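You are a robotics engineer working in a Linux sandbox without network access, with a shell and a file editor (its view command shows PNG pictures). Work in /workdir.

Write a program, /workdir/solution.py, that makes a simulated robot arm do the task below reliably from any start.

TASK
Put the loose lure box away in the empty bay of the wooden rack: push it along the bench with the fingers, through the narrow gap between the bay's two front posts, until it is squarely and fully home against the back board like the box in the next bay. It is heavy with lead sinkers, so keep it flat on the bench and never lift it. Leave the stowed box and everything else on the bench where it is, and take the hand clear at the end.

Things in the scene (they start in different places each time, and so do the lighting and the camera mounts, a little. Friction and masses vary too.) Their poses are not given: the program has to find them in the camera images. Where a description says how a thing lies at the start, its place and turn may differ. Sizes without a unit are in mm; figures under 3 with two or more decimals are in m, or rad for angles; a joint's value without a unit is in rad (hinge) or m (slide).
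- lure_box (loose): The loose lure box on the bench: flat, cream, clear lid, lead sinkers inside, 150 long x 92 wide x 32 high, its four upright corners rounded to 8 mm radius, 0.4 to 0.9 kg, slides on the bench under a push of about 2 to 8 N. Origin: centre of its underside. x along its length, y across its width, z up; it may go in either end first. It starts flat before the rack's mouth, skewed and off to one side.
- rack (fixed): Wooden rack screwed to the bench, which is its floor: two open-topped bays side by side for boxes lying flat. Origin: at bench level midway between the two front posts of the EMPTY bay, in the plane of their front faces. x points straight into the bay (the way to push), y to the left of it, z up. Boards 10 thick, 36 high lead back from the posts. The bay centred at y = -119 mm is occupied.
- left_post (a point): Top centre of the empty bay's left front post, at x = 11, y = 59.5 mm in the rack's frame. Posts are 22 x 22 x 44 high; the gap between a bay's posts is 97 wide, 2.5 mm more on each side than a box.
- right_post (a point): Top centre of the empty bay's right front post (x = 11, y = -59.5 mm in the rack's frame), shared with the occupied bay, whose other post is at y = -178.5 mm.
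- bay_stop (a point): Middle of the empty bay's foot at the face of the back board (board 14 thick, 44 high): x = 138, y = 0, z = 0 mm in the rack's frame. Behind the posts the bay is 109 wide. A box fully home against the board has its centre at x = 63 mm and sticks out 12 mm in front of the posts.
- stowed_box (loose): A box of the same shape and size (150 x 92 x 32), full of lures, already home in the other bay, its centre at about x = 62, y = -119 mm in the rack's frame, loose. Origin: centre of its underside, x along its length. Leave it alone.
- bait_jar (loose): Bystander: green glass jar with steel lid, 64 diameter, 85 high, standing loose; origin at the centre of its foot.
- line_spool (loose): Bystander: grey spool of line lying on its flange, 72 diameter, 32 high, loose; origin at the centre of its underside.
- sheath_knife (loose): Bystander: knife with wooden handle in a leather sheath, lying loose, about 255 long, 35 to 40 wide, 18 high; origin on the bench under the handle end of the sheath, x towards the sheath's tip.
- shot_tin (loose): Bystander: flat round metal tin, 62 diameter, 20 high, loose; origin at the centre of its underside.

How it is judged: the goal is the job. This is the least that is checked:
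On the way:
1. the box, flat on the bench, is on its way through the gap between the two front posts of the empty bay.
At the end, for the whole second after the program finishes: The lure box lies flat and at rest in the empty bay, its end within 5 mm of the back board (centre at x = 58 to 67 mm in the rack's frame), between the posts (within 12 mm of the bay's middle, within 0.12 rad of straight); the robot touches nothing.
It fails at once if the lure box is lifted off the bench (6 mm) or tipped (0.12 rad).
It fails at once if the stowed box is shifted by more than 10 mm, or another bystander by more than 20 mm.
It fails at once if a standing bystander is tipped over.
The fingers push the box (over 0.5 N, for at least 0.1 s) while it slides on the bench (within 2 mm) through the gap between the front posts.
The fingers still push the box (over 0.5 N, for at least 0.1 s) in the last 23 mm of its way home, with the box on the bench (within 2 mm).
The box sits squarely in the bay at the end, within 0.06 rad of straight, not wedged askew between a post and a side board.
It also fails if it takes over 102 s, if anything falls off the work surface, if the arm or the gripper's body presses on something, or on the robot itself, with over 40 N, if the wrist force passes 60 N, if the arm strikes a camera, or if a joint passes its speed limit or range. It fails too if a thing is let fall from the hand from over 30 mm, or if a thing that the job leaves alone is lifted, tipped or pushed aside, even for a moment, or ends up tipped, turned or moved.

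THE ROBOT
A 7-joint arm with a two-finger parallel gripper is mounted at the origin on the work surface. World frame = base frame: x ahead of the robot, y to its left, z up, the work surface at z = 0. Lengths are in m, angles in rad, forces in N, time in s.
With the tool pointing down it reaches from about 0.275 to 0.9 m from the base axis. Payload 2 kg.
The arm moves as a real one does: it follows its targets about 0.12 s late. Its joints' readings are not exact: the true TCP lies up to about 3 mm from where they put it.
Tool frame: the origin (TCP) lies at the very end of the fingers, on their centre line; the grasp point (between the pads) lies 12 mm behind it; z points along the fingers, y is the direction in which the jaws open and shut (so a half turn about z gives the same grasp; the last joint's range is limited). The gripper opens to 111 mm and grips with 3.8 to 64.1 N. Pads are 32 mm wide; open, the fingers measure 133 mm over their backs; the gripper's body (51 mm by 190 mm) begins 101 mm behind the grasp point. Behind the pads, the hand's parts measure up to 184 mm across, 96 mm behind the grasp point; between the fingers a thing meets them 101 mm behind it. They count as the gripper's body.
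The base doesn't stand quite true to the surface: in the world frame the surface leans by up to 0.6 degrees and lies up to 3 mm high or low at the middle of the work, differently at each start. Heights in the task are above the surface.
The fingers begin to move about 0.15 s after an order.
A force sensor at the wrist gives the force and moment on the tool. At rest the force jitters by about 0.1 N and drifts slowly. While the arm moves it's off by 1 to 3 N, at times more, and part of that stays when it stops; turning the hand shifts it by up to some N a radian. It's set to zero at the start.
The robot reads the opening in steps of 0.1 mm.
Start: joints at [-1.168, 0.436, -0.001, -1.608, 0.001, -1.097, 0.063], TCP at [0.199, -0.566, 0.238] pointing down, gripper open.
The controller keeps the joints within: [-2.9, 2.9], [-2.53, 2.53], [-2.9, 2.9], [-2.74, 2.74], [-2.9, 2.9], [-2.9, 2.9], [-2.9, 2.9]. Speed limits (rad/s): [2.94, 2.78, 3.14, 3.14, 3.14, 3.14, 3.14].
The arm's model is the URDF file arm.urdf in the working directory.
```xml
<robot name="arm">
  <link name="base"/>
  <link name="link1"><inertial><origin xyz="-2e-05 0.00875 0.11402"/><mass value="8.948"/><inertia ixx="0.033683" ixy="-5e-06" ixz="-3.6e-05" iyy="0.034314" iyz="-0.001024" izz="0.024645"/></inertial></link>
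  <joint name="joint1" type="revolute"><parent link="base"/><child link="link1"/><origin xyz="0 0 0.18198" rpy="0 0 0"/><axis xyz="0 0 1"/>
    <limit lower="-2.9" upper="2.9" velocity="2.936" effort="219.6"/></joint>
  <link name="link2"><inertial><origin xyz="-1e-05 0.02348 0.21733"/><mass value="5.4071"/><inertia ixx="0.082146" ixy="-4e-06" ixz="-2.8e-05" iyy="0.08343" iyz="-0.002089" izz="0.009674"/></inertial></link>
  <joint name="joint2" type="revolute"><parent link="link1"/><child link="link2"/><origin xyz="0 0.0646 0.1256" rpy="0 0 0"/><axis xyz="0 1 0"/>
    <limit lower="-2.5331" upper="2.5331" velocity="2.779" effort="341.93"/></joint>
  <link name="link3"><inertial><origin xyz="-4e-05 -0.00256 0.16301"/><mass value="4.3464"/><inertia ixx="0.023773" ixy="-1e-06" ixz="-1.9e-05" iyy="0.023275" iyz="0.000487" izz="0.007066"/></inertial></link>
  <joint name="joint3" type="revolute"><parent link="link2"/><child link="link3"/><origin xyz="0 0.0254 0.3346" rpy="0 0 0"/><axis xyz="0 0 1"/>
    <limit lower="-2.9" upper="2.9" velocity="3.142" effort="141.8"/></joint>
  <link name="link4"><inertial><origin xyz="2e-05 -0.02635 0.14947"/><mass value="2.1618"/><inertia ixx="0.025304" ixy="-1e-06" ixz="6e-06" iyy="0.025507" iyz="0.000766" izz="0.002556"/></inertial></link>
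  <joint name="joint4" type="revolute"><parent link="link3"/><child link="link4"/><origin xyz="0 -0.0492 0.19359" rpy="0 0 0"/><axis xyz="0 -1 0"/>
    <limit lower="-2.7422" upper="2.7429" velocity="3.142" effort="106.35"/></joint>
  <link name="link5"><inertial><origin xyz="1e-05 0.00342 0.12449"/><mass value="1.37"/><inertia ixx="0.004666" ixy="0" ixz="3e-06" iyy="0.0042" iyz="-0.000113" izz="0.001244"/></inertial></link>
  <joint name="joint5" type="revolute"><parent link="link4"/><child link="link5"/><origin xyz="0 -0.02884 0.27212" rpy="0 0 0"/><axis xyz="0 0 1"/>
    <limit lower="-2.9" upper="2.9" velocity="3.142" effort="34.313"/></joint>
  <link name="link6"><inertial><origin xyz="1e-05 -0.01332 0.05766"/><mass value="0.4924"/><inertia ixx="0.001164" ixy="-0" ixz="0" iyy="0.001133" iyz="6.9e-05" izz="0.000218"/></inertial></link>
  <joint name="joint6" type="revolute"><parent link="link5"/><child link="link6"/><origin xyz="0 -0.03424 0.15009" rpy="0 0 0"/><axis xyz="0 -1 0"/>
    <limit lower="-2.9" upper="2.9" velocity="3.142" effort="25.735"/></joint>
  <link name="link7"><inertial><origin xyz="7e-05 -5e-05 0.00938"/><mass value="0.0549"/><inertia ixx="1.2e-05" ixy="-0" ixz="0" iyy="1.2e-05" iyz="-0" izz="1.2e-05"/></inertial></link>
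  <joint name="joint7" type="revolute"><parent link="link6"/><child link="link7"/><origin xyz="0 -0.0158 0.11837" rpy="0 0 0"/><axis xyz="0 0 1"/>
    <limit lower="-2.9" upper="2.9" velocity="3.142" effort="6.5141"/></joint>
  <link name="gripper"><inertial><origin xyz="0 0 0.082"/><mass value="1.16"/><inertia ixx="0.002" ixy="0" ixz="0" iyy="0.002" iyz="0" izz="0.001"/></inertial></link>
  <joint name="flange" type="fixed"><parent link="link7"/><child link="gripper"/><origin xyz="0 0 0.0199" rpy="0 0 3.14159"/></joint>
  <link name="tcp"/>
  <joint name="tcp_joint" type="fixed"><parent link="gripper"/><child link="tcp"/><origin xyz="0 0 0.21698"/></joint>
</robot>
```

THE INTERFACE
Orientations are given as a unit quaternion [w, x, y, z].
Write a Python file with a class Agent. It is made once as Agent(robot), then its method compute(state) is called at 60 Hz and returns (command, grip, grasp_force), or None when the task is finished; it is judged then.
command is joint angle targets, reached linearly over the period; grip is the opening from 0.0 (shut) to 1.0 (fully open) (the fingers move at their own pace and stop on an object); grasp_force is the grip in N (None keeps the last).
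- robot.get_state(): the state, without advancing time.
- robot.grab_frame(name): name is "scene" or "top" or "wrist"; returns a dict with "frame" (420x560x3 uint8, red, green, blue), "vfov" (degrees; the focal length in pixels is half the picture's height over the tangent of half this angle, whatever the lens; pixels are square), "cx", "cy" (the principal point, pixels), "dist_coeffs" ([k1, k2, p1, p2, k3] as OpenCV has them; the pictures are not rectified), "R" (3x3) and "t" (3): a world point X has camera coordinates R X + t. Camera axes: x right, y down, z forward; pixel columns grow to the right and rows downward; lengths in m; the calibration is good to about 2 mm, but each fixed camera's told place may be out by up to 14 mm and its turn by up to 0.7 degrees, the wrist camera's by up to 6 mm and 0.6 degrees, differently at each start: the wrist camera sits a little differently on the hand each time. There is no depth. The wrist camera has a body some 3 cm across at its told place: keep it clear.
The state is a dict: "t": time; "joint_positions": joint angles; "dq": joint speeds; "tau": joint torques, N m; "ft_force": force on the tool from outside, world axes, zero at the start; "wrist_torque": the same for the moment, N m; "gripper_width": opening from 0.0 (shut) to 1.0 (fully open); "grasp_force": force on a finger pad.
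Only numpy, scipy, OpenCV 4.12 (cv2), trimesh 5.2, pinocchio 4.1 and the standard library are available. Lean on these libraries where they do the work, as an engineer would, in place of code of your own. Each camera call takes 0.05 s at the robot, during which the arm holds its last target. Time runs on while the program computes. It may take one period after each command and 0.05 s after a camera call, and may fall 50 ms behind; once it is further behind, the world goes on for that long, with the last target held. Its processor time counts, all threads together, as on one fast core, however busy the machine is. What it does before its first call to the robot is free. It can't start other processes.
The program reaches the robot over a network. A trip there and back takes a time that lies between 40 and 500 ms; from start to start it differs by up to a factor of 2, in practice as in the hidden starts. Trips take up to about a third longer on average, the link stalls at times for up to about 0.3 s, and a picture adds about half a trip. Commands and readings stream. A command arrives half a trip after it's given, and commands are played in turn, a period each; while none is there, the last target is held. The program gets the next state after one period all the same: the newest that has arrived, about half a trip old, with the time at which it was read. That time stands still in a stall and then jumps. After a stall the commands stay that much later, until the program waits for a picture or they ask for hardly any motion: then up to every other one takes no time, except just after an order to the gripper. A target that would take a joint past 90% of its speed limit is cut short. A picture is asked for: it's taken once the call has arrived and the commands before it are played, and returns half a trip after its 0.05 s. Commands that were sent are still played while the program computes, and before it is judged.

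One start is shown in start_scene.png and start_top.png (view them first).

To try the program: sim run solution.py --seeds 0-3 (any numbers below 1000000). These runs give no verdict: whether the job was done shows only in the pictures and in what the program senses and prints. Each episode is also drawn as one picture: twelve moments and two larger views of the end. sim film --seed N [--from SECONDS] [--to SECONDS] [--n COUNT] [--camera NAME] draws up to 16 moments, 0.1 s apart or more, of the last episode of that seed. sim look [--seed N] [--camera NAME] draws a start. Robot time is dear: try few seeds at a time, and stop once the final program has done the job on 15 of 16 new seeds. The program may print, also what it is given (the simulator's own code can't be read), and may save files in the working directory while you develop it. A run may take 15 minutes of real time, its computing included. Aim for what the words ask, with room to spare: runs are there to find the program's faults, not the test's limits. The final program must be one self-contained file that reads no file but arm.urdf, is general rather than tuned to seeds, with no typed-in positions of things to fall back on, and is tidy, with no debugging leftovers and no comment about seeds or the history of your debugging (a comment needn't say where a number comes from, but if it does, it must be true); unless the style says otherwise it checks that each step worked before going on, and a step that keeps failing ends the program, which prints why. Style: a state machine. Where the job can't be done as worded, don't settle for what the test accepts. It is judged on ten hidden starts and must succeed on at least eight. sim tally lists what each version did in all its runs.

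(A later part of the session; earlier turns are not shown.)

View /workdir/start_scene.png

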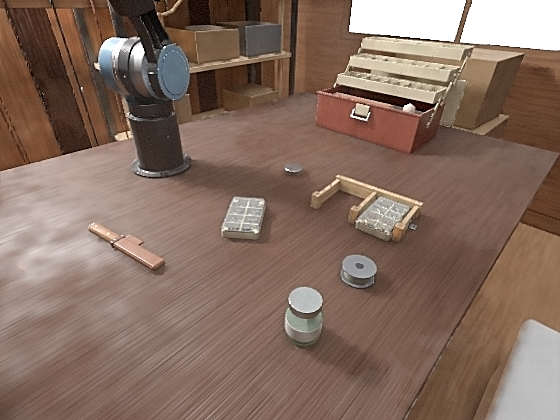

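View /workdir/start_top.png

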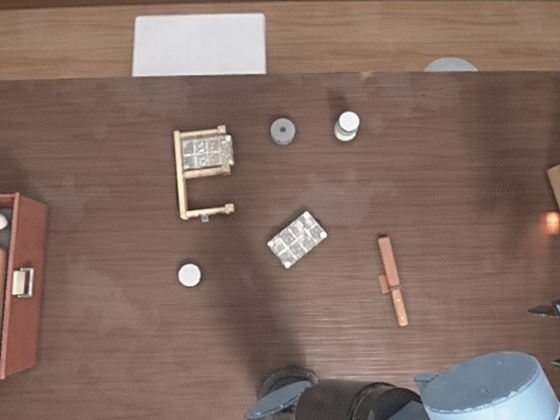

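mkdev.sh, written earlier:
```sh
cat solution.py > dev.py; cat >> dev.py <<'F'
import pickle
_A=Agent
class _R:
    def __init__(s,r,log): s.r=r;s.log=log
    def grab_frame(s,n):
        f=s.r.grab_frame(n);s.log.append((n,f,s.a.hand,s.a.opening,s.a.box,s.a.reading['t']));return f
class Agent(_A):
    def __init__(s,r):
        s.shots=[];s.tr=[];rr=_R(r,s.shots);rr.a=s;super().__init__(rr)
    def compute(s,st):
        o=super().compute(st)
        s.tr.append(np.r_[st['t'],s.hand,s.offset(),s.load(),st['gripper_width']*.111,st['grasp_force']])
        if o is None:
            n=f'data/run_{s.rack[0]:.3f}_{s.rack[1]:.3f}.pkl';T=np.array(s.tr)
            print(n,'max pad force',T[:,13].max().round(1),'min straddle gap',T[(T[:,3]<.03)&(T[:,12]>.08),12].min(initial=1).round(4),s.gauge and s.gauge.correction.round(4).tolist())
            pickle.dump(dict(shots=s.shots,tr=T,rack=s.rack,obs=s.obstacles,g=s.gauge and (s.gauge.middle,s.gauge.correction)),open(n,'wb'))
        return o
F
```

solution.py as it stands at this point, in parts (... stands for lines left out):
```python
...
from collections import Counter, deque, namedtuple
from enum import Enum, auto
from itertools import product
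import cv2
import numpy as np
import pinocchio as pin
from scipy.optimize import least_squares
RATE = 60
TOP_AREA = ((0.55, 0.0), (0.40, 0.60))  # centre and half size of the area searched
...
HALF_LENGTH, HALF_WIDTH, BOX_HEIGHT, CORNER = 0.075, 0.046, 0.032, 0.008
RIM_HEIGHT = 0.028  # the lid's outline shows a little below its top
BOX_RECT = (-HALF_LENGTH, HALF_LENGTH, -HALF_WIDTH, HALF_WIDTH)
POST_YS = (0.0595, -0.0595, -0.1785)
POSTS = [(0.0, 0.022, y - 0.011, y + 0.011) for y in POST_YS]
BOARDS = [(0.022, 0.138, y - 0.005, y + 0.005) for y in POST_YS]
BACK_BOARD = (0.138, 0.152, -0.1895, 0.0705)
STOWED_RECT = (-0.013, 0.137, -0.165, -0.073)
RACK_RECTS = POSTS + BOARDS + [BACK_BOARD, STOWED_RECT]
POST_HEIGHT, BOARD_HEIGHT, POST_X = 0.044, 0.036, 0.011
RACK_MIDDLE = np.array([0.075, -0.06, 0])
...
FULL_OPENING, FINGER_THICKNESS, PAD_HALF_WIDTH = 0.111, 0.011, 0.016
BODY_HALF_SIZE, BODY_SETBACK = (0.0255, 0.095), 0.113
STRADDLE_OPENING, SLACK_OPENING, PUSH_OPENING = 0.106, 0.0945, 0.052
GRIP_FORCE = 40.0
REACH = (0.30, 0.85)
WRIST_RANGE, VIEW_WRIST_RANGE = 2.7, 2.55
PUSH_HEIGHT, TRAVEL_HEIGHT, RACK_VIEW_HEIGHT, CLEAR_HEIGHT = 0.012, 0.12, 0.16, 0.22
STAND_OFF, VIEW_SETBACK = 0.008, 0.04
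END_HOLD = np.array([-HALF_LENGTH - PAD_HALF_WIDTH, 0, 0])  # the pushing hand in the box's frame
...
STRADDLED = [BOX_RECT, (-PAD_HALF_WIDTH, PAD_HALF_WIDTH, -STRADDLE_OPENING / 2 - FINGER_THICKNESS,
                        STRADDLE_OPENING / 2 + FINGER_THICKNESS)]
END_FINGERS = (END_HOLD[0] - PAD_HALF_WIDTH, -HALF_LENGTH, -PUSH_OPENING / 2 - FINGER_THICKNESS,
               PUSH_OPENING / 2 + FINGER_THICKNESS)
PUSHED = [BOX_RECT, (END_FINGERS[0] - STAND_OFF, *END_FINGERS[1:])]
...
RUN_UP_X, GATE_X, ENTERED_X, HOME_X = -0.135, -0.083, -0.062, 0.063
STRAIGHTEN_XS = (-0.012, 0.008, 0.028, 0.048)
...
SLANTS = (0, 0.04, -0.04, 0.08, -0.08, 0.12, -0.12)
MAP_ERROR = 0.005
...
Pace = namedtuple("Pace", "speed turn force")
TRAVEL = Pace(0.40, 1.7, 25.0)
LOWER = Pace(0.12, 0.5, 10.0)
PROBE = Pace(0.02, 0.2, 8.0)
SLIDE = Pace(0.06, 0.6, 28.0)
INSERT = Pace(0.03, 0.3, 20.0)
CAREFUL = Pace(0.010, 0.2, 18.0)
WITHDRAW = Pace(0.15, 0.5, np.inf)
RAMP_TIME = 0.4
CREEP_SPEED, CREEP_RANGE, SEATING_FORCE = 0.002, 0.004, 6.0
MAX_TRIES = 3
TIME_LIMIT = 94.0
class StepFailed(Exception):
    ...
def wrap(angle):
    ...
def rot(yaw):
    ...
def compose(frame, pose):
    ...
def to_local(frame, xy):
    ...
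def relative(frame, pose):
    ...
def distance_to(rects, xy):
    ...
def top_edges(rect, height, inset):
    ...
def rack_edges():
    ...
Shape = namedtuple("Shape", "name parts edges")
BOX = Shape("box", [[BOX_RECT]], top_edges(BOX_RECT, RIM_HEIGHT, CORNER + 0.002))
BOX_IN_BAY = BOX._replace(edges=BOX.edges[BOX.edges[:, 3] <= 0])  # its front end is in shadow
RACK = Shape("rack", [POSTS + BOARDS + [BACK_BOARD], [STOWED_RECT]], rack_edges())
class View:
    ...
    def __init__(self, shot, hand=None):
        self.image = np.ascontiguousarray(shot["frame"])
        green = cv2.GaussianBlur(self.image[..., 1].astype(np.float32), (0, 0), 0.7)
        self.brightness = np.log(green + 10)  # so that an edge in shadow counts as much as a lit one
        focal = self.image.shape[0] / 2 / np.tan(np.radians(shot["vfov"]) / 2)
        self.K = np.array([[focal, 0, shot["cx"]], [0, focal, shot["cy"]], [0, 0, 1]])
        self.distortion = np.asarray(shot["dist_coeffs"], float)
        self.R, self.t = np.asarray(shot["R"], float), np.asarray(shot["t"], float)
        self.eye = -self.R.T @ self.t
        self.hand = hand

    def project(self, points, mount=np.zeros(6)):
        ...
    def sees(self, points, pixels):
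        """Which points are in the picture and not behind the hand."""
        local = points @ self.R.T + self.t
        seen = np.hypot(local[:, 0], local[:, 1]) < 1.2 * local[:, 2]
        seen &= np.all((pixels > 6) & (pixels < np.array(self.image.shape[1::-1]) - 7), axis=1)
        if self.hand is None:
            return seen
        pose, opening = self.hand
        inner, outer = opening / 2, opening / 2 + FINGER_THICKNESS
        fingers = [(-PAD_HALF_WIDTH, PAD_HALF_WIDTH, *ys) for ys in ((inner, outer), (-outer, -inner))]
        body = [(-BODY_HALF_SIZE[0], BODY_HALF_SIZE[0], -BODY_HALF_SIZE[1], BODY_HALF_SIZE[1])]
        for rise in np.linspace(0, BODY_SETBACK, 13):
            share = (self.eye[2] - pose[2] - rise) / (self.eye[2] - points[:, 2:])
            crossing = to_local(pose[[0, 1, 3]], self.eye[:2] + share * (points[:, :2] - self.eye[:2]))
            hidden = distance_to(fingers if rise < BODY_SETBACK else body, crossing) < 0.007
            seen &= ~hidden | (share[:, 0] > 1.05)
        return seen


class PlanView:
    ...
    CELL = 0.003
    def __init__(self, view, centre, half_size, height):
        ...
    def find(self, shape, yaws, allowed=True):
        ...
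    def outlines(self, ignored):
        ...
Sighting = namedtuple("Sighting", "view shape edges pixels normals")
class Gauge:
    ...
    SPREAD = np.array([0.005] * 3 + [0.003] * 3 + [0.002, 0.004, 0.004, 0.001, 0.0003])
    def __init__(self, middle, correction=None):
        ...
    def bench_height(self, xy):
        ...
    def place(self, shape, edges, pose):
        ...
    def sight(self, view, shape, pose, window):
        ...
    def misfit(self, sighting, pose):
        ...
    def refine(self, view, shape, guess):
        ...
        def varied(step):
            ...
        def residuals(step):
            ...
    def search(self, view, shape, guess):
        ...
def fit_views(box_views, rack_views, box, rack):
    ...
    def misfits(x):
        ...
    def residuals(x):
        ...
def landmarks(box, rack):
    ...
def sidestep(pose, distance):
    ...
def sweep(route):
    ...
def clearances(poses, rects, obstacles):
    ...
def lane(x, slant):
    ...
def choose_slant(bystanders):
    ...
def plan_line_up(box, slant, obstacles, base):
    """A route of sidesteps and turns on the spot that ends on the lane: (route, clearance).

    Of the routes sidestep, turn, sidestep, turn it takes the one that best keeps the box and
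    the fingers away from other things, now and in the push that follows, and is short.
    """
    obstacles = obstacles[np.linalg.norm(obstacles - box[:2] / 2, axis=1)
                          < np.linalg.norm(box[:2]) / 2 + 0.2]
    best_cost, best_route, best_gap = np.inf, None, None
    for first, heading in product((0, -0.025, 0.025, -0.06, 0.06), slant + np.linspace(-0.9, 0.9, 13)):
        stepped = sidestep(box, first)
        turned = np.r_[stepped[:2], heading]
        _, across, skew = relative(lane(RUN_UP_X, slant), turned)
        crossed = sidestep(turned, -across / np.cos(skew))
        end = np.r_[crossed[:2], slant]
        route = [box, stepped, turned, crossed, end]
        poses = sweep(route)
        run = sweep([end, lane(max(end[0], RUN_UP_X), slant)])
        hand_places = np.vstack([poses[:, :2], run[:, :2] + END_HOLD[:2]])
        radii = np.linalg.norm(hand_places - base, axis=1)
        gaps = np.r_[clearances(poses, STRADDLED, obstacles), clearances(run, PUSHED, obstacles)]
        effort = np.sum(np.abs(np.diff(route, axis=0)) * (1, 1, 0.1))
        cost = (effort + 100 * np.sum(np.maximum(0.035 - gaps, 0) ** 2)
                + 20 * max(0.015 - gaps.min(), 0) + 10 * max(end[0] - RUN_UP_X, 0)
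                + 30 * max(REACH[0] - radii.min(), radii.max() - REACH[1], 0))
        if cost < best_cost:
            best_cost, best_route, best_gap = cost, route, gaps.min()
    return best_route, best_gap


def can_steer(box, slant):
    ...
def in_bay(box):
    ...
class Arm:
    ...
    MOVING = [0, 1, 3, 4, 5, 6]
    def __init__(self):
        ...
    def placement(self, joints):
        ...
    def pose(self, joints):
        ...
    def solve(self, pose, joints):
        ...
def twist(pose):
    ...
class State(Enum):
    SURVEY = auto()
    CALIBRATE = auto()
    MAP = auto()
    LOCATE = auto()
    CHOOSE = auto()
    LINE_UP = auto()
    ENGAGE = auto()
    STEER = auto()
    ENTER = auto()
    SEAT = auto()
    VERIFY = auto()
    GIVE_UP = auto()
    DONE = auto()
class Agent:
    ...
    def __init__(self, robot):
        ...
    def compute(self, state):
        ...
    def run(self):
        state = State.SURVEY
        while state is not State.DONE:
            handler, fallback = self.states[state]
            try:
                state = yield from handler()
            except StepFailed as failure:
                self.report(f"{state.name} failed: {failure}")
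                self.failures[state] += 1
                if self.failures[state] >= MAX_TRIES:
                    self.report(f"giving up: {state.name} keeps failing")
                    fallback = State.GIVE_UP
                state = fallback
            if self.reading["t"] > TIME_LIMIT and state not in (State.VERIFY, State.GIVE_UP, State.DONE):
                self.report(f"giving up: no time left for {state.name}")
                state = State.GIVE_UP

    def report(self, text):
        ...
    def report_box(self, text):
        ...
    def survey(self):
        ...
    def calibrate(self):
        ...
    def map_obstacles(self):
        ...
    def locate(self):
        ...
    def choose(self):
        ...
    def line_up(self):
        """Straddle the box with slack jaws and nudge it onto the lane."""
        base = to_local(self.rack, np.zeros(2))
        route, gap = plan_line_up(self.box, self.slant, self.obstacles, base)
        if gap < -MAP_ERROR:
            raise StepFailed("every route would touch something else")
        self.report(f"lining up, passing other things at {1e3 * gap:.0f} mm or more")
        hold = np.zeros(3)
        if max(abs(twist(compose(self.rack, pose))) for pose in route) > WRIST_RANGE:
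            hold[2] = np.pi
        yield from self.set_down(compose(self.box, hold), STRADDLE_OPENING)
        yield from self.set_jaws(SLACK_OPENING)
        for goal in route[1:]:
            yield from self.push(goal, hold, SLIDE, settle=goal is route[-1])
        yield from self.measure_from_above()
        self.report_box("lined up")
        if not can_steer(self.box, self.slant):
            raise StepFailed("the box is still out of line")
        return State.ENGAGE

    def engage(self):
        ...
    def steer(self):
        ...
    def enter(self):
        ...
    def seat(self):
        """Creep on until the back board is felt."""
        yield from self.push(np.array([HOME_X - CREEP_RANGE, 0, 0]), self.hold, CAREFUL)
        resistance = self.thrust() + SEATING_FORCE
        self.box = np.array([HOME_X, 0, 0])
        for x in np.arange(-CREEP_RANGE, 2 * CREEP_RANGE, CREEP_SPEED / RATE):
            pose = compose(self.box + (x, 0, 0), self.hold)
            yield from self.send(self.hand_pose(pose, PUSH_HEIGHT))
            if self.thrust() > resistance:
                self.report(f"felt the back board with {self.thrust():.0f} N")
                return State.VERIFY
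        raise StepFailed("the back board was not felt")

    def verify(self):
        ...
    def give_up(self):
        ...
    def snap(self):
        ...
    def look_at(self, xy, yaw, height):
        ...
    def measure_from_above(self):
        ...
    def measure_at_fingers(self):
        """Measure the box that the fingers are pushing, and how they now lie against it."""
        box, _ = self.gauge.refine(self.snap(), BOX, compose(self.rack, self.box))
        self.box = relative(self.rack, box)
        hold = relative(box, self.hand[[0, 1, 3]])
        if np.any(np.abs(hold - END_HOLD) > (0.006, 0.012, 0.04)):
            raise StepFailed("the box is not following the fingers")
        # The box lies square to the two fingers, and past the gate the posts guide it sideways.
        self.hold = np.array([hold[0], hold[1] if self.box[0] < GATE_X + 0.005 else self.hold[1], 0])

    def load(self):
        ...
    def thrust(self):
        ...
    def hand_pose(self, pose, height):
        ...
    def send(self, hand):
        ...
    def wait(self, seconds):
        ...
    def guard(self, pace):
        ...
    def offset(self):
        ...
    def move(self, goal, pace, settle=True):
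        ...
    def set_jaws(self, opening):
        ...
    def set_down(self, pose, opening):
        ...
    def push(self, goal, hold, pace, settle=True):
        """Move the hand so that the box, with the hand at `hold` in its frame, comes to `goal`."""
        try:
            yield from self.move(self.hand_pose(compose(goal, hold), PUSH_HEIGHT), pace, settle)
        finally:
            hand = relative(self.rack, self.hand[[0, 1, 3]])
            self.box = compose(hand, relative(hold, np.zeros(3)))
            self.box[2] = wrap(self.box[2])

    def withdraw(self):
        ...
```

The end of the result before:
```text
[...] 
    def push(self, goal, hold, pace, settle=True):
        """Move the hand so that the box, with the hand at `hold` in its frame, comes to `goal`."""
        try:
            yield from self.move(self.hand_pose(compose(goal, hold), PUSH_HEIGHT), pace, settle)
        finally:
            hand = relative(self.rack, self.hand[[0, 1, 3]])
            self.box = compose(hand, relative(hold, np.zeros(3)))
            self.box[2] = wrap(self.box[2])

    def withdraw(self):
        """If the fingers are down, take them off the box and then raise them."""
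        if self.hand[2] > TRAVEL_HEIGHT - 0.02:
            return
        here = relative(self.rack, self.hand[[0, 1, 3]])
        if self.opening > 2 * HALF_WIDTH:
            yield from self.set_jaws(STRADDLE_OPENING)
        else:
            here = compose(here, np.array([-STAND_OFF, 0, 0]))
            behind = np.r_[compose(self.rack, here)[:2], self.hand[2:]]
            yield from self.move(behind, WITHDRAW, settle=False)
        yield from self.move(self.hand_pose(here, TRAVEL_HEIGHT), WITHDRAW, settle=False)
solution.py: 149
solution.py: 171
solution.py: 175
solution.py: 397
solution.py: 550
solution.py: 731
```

```bash
cd /workdir; python3 - <<'E'
s=open('solution.py').read()
def rep(a,b):
    global s
    assert a in s,a
    s=s.replace(a,b)
rep('''"""Creep on until the back board is felt."""''','''"""Creep on until the back board is felt; more firmly if the box was found short of it."""''')
rep("self.thrust() + SEATING_FORCE\n","self.thrust() + SEATING_FORCE * (1 + self.failures[State.VERIFY])\n")
rep("# so that an edge in shadow counts as much as a lit one","# an edge in shadow counts as much as a lit one")
rep("""        fingers = [(-PAD_HALF_WIDTH, PAD_HALF_WIDTH, *ys) for ys in ((inner, outer), (-outer, -inner))]
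""","""        fingers = [(-PAD_HALF_WIDTH, PAD_HALF_WIDTH, inner, outer),
                   (-PAD_HALF_WIDTH, PAD_HALF_WIDTH, -outer, -inner)]
""")
rep("""            crossing = to_local(pose[[0, 1, 3]], self.eye[:2] + share * (points[:, :2] - self.eye[:2]))
""","""            on_ray = self.eye[:2] + share * (points[:, :2] - self.eye[:2])
            crossing = to_local(pose[[0, 1, 3]], on_ray)
""")
rep("""            if self.reading["t"] > TIME_LIMIT and state not in (State.VERIFY, State.GIVE_UP, State.DONE):
""","""            finishing = state in (State.VERIFY, State.GIVE_UP, State.DONE)
            if self.reading["t"] > TIME_LIMIT and not finishing:
""")
rep("""        self.hold = np.array([hold[0], hold[1] if self.box[0] < GATE_X + 0.005 else self.hold[1], 0])
""","""        across = hold[1] if self.box[0] < GATE_X + 0.005 else self.hold[1]
        self.hold = np.array([hold[0], across, 0])
""")
rep("""    for first, heading in product((0, -0.025, 0.025, -0.06, 0.06), slant + np.linspace(-0.9, 0.9, 13)):
""","""    headings = slant + np.linspace(-0.9, 0.9, 13)
    for first, heading in product((0, -0.025, 0.025, -0.06, 0.06), headings):
""")
rep("            self.box[2] = wrap(self.box[2])\n","            self.box[2] = wrap(self.box[2])\n")
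rep("{1e3 * gap:.0f} mm or more\")","about {1e3 * gap:.0f} mm\")")
open('solution.py','w').write(s)
E
awk 'length>100{print FNR}' solution.py; sed -n 312,345p solution.py; sim run solution.py --seeds 2000-2007 | grep -v -e pushed -e entering -e drawn
```

```text
        ends = sighting.edges[:, 3] != 0
        if close.mean() < 0.6 or np.sum(close & ends) < 4 or np.sum(close & ~ends) < 15:
            raise StepFailed("the outline does not fit the picture")
        return pose, sighting

    def search(self, view, shape, guess):
        """Like `refine`, for a guess that may be some centimetres out."""
        plan = PlanView(view, guess[:2], (0.26, 0.26), RIM_HEIGHT + self.bench_height(guess[:2]))
        near = np.linalg.norm(plan.xy - guess[:2], axis=-1) < 0.06
        rough = plan.find(shape, guess[2] + np.arange(-0.2, 0.21, 0.025), near)
        return self.refine(view, shape, rough)


def fit_views(box_views, rack_views, box, rack):
    """Fit the camera's mount, the bench and both poses to all views: (gauge, box, rack)."""
    middle = (box[:2] + rack[:2]) / 2
    box_fits = [Gauge(middle).search(view, BOX, box) for view in box_views]
    rack_fits = [Gauge(middle).search(view, RACK, rack) for view in rack_views]

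    def misfits(x):
        gauge = Gauge(middle, x[6:])
        return [gauge.misfit(sighting, pose)
                for fits, pose in ((box_fits, x[:3]), (rack_fits, x[3:6])) for _, sighting in fits]

    x = np.r_[box_fits[-1][0], rack_fits[-1][0], np.zeros(len(Gauge.SPREAD))]
    def residuals(x):
        return np.concatenate([w * m for w, m in zip(weights, misfits(x))] + [x[6:] / Gauge.SPREAD])

    weights = [1.0] * len(box_fits + rack_fits)
    for _ in range(3):
        x = least_squares(residuals, x, method="lm", x_scale="jac", ftol=1e-4).x
        weights = [1 / np.hypot(1, m / 0.7) for m in misfits(x)]
    worst = max(np.median(np.abs(m)) for m in misfits(x))
    if worst > 1.2:
seed 2000: ran (58.92 s, 1.61 s of it while the program computed)
  peaks (forces smoothed over 0.04 s; joint_speed as a share of its limit): {'wrist_N': 9.04, 'joint_speed': 0.56}
  printed:
     12.0 s  found: box at x -483.0 mm, y -139.7 mm, -0.275 rad
     12.7 s  coming in at 0.00 rad, 57 mm from a bystander
     12.7 s  lining up, passing other things at about 19 mm
     26.1 s  lined up: box at x -381.6 mm, y 0.1 mm, -0.087 rad
     53.1 s  felt the back board with 8 N
     55.8 s  checked: box at x 63.6 mm, y 0.6 mm, -0.005 rad
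     57.5 s  the box is home and the hand is clear
seed 2001: ran (52.68 s, 1.69 s of it while the program computed)
  peaks (forces smoothed over 0.04 s; joint_speed as a share of its limit): {'wrist_N': 8.36, 'joint_speed': 0.56}
  printed:
     11.6 s  found: box at x -247.5 mm, y 231.1 mm, -0.049 rad
     12.3 s  coming in at 0.00 rad, 94 mm from a bystander
     12.3 s  lining up, passing other things at about 54 mm
     24.7 s  lined up: box at x -245.8 mm, y 1.6 mm, -0.003 rad
     47.1 s  felt the back board with 7 N
     49.7 s  checked: box at x 64.1 mm, y -0.1 mm, -0.005 rad
     51.3 s  the box is home and the hand is clear
seed 2002: ran (47.77 s, 1.43 s of it while the program computed)
  peaks (forces smoothed over 0.04 s; joint_speed as a share of its limit): {'wrist_N': 8.65, 'joint_speed': 0.56}
  printed:
     10.5 s  found: box at x -195.9 mm, y -80.7 mm, -0.079 rad
     11.1 s  coming in at 0.00 rad, 38 mm from a bystander
     11.1 s  lining up, passing other things at about 54 mm
     20.5 s  lined up: box at x -199.1 mm, y -1.1 mm, -0.004 rad
     42.1 s  felt the back board with 8 N
     44.8 s  checked: box at x 63.5 mm, y 0.7 mm, -0.006 rad
     46.4 s  the box is home and the hand is clear
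seed 2003: ran (51.42 s, 1.62 s of it while the program computed)
  peaks (forces smoothed over 0.04 s; joint_speed as a share of its limit): {'wrist_N': 7.8, 'joint_speed': 0.56}
  printed:
     11.0 s  found: box at x -327.4 mm, y -50.0 mm, -0.612 rad
     11.7 s  coming in at 0.00 rad, 37 mm from a bystander
     11.7 s  lining up, passing other things at about 54 mm
     21.9 s  lined up: box at x -331.0 mm, y -1.7 mm, 0.000 rad
     45.9 s  felt the back board with 7 N
     48.5 s  checked: box at x 64.1 mm, y 0.6 mm, -0.005 rad
     50.0 s  the box is home and the hand is clear
seed 2004: ran (48.9 s, 1.83 s of it while the program computed)
  peaks (forces smoothed over 0.04 s; joint_speed as a share of its limit): {'wrist_N': 10.63, 'joint_speed': 0.56}
  printed:
     10.8 s  found: box at x -209.9 mm, y 73.7 mm, 0.298 rad
     11.5 s  coming in at 0.00 rad, 81 mm from a bystander
     11.5 s  lining up, passing other things at about 54 mm
     21.5 s  lined up: box at x -213.2 mm, y 1.5 mm, 0.004 rad
     43.2 s  felt the back board with 8 N
     45.9 s  checked: box at x 63.7 mm, y 0.5 mm, 0.001 rad
     47.5 s  the box is home and the hand is clear
seed 2005: ran (49.34 s, 1.94 s of it while the program computed)
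  peaks (forces smoothed over 0.04 s; joint_speed as a share of its limit): {'wrist_N': 9.54, 'joint_speed': 0.56}
  printed:
     11.1 s  found: box at x -195.7 mm, y -78.9 mm, -0.169 rad
     12.1 s  coming in at 0.00 rad, 40 mm from a bystander
     12.1 s  lining up, passing other things at about 54 mm
     21.9 s  lined up: box at x -199.6 mm, y -1.7 mm, 0.001 rad
     43.6 s  felt the back board with 8 N
     46.3 s  checked: box at x 63.6 mm, y 0.4 mm, 0.001 rad
     47.9 s  the box is home and the hand is clear
seed 2006: ran (55.57 s, 1.73 s of it while the program computed)
  peaks (forces smoothed over 0.04 s; joint_speed as a share of its limit): {'wrist_N': 9.15, 'joint_speed': 0.56}
  printed:
     11.8 s  found: box at x -318.4 mm, y -157.0 mm, -0.217 rad
     12.6 s  coming in at 0.00 rad, 37 mm from a bystander
     12.7 s  lining up, passing other things at about 24 mm
     24.9 s  lined up: box at x -291.0 mm, y -0.1 mm, -0.084 rad
     49.7 s  felt the back board with 8 N
     52.4 s  checked: box at x 64.0 mm, y 0.7 mm, -0.004 rad
     54.1 s  the box is home and the hand is clear
seed 2007: ran (37.68 s, 1.5 s of it while the program computed)
  peaks (forces smoothed over 0.04 s; joint_speed as a share of its limit): {'wrist_N': 8.59, 'joint_speed': 0.57}
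  printed:
     10.1 s  found: box at x -233.3 mm, y -5.0 mm, -0.110 rad
     10.7 s  coming in at 0.00 rad, 40 mm from a bystander
     32.2 s  felt the back board with 8 N
     34.8 s  checked: box at x 64.2 mm, y 0.3 mm, -0.001 rad
     36.3 s  the box is home and the hand is clear
8 run
```

```bash
cd /workdir; sim run solution.py --seeds 2008-2015 | grep -v -e pushed -e entering -e drawn; sim tally; python3 -c "
import cv2,glob,numpy as np
fs=sorted(glob.glob('pics/film_*_20??.png'),key=lambda f:f[-8:]);print(len(fs))
im=[cv2.imread(f) for f in fs]
im=[np.vstack([i[675:825,150:600],cv2.resize(i[450:675,900:1200],(450,338))]) for i in im]
cv2.imwrite('m.png',np.vstack([np.hstack(im[k:k+4]) for k in range(0,16,4)]))"
```

View /workdir/m.png

```text
seed 2008: ran (55.18 s, 1.47 s of it while the program computed)
  peaks (forces smoothed over 0.04 s; joint_speed as a share of its limit): {'wrist_N': 8.56, 'joint_speed': 0.55}
  printed:
     11.2 s  found: box at x -402.2 mm, y -94.2 mm, -0.508 rad
     11.9 s  coming in at 0.00 rad, 137 mm from a bystander
     11.9 s  lining up, passing other things at about 45 mm
     22.7 s  lined up: box at x -405.4 mm, y -1.2 mm, -0.002 rad
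     49.6 s  felt the back board with 8 N
     52.2 s  checked: box at x 64.0 mm, y 0.6 mm, -0.006 rad
     53.8 s  the box is home and the hand is clear
seed 2009: ran (53.88 s, 1.56 s of it while the program computed)
  peaks (forces smoothed over 0.04 s; joint_speed as a share of its limit): {'wrist_N': 9.1, 'joint_speed': 0.56}
  printed:
     11.3 s  found: box at x -350.5 mm, y -190.2 mm, -0.393 rad
     11.9 s  coming in at 0.00 rad, 37 mm from a bystander
     12.0 s  lining up, passing other things at about 29 mm
     23.9 s  lined up: box at x -353.5 mm, y -1.1 mm, 0.002 rad
     48.4 s  felt the back board with 8 N
     51.0 s  checked: box at x 63.9 mm, y 0.5 mm, -0.000 rad
     52.5 s  the box is home and the hand is clear
seed 2010: ran (38.0 s, 1.41 s of it while the program computed)
  peaks (forces smoothed over 0.04 s; joint_speed as a share of its limit): {'wrist_N': 9.3, 'joint_speed': 0.56}
  printed:
     10.3 s  found: box at x -218.0 mm, y -6.6 mm, 0.004 rad
     11.0 s  coming in at 0.00 rad, 38 mm from a bystander
     32.3 s  felt the back board with 8 N
     35.0 s  checked: box at x 63.5 mm, y 0.8 mm, -0.003 rad
     36.6 s  the box is home and the hand is clear
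seed 2011: ran (48.93 s, 1.57 s of it while the program computed)
  peaks (forces smoothed over 0.04 s; joint_speed as a share of its limit): {'wrist_N': 8.59, 'joint_speed': 0.56}
  printed:
     10.6 s  found: box at x -212.6 mm, y -107.0 mm, 0.223 rad
     11.2 s  coming in at 0.00 rad, 37 mm from a bystander
     11.2 s  lining up, passing other things at about 54 mm
     21.4 s  lined up: box at x -209.1 mm, y -0.9 mm, 0.002 rad
     43.3 s  felt the back board with 7 N
     46.0 s  checked: box at x 63.7 mm, y 0.5 mm, -0.001 rad
     47.5 s  the box is home and the hand is clear
seed 2012: ran (46.65 s, 1.62 s of it while the program computed)
  peaks (forces smoothed over 0.04 s; joint_speed as a share of its limit): {'wrist_N': 7.84, 'joint_speed': 0.56}
  printed:
     10.0 s  found: box at x -126.3 mm, y -65.2 mm, 0.001 rad
     10.7 s  coming in at 0.00 rad, 38 mm from a bystander
     10.7 s  lining up, passing other things at about 32 mm
     20.7 s  lined up: box at x -140.5 mm, y -0.3 mm, 0.083 rad
     41.1 s  felt the back board with 7 N
     43.7 s  checked: box at x 63.4 mm, y 0.2 mm, -0.003 rad
     45.3 s  the box is home and the hand is clear
seed 2013: ran (45.46 s, 1.33 s of it while the program computed)
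  peaks (forces smoothed over 0.04 s; joint_speed as a share of its limit): {'wrist_N': 7.73, 'joint_speed': 0.56}
  printed:
     10.2 s  found: box at x -180.5 mm, y -29.1 mm, 0.186 rad
     10.7 s  coming in at 0.00 rad, 37 mm from a bystander
     10.7 s  lining up, passing other things at about 54 mm
     19.5 s  lined up: box at x -177.3 mm, y -1.5 mm, 0.007 rad
     40.0 s  felt the back board with 7 N
     42.6 s  checked: box at x 63.5 mm, y 0.4 mm, 0.004 rad
     44.1 s  the box is home and the hand is clear
seed 2014: ran (49.65 s, 1.34 s of it while the program computed)
  peaks (forces smoothed over 0.04 s; joint_speed as a share of its limit): {'wrist_N': 9.49, 'joint_speed': 0.56}
  printed:
     10.9 s  found: box at x -186.5 mm, y 88.7 mm, 0.294 rad
     11.6 s  coming in at 0.00 rad, 61 mm from a bystander
     11.6 s  lining up, passing other things at about 43 mm
     22.0 s  lined up: box at x -190.1 mm, y 1.5 mm, 0.004 rad
     43.8 s  felt the back board with 8 N
     46.5 s  checked: box at x 63.9 mm, y 0.8 mm, 0.002 rad
     48.2 s  the box is home and the hand is clear
seed 2015: ran (53.93 s, 1.54 s of it while the program computed)
  peaks (forces smoothed over 0.04 s; joint_speed as a share of its limit): {'wrist_N': 8.72, 'joint_speed': 0.56}
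  printed:
     10.5 s  found: box at x -204.3 mm, y 23.6 mm, 0.068 rad
     11.1 s  coming in at 0.00 rad, 26 mm from a bystander
     11.1 s  lining up, passing other things at about 22 mm
     28.0 s  lined up: box at x -137.7 mm, y -0.0 mm, 0.079 rad
     48.3 s  felt the back board with 8 N
     51.0 s  checked: box at x 63.2 mm, y -0.1 mm, -0.009 rad
     52.5 s  the box is home and the hand is clear
8 run
version 1, probe.py: 2 runs, on seeds 0-1; peak wrist force 0 N, highest fall 0 mm, largest shift of a thing to be left alone 0 mm
version 2, probe.py: 3 runs, on seeds 1,4-5; peak wrist force 1 N, highest fall 0 mm, largest shift of a thing to be left alone 0 mm
version 3, dev.py: 2 runs, on seeds 1,9; peak wrist force 9 N, highest fall 0 mm, largest shift of a thing to be left alone 0 mm
version 4, dev.py: 4 runs, on seeds 4-5,7,10; peak wrist force 10 N, highest fall 0 mm, largest shift of a thing to be left alone 0 mm
version 5, dev.py: 5 runs, on seeds 109,112,124,139,144; peak wrist force 10 N, highest fall 0 mm, largest shift of a thing to be left alone 0 mm
version 6, solution.py as it stands: 16 runs, on seeds 2000-2015; peak wrist force 11 N, highest fall 0 mm, largest shift of a thing to be left alone 0 mm
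16
```

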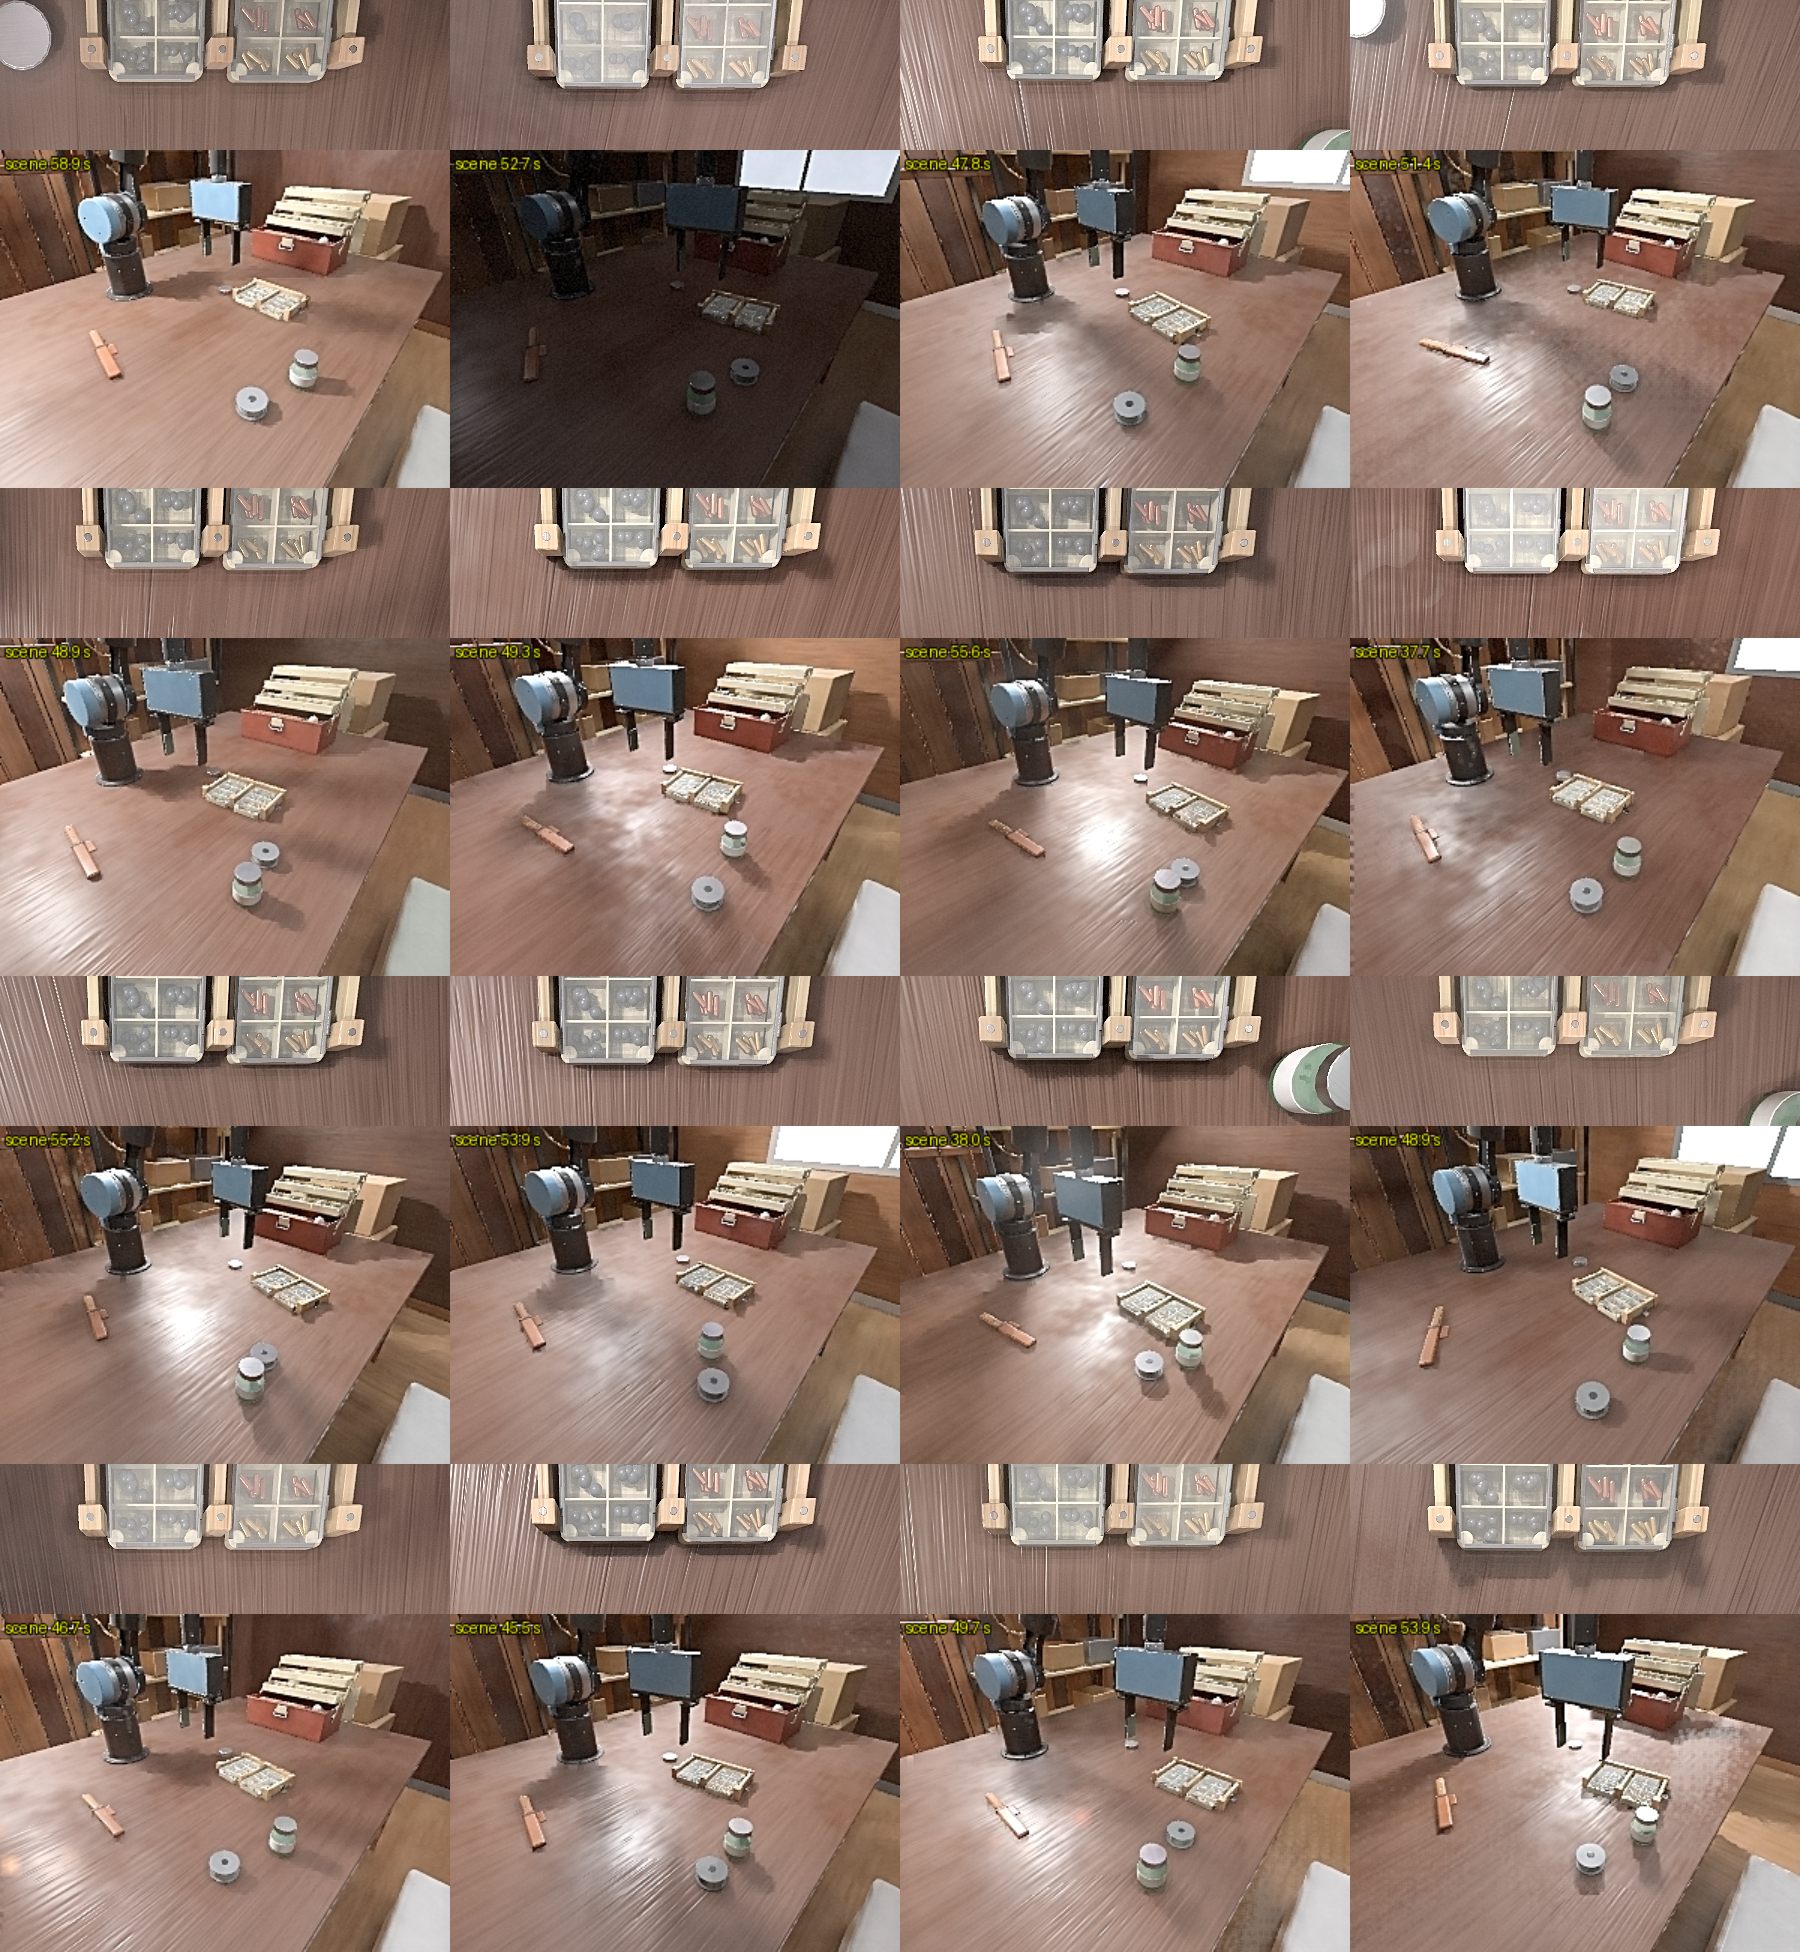

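```bash
cd /workdir; rm -rf base.py probe.py dev.py mkdev.sh sl.py states.txt t.py t[2-6].py m.png m2.png tops data __pycache__; ls; sim tally | tail -1
```

```text
arm.urdf
pics
solution.py
start_scene.png
start_top.png
version 6, solution.py as it stands: 16 runs, on seeds 2000-2015; peak wrist force 11 N, highest fall 0 mm, largest shift of a thing to be left alone 0 mm
```

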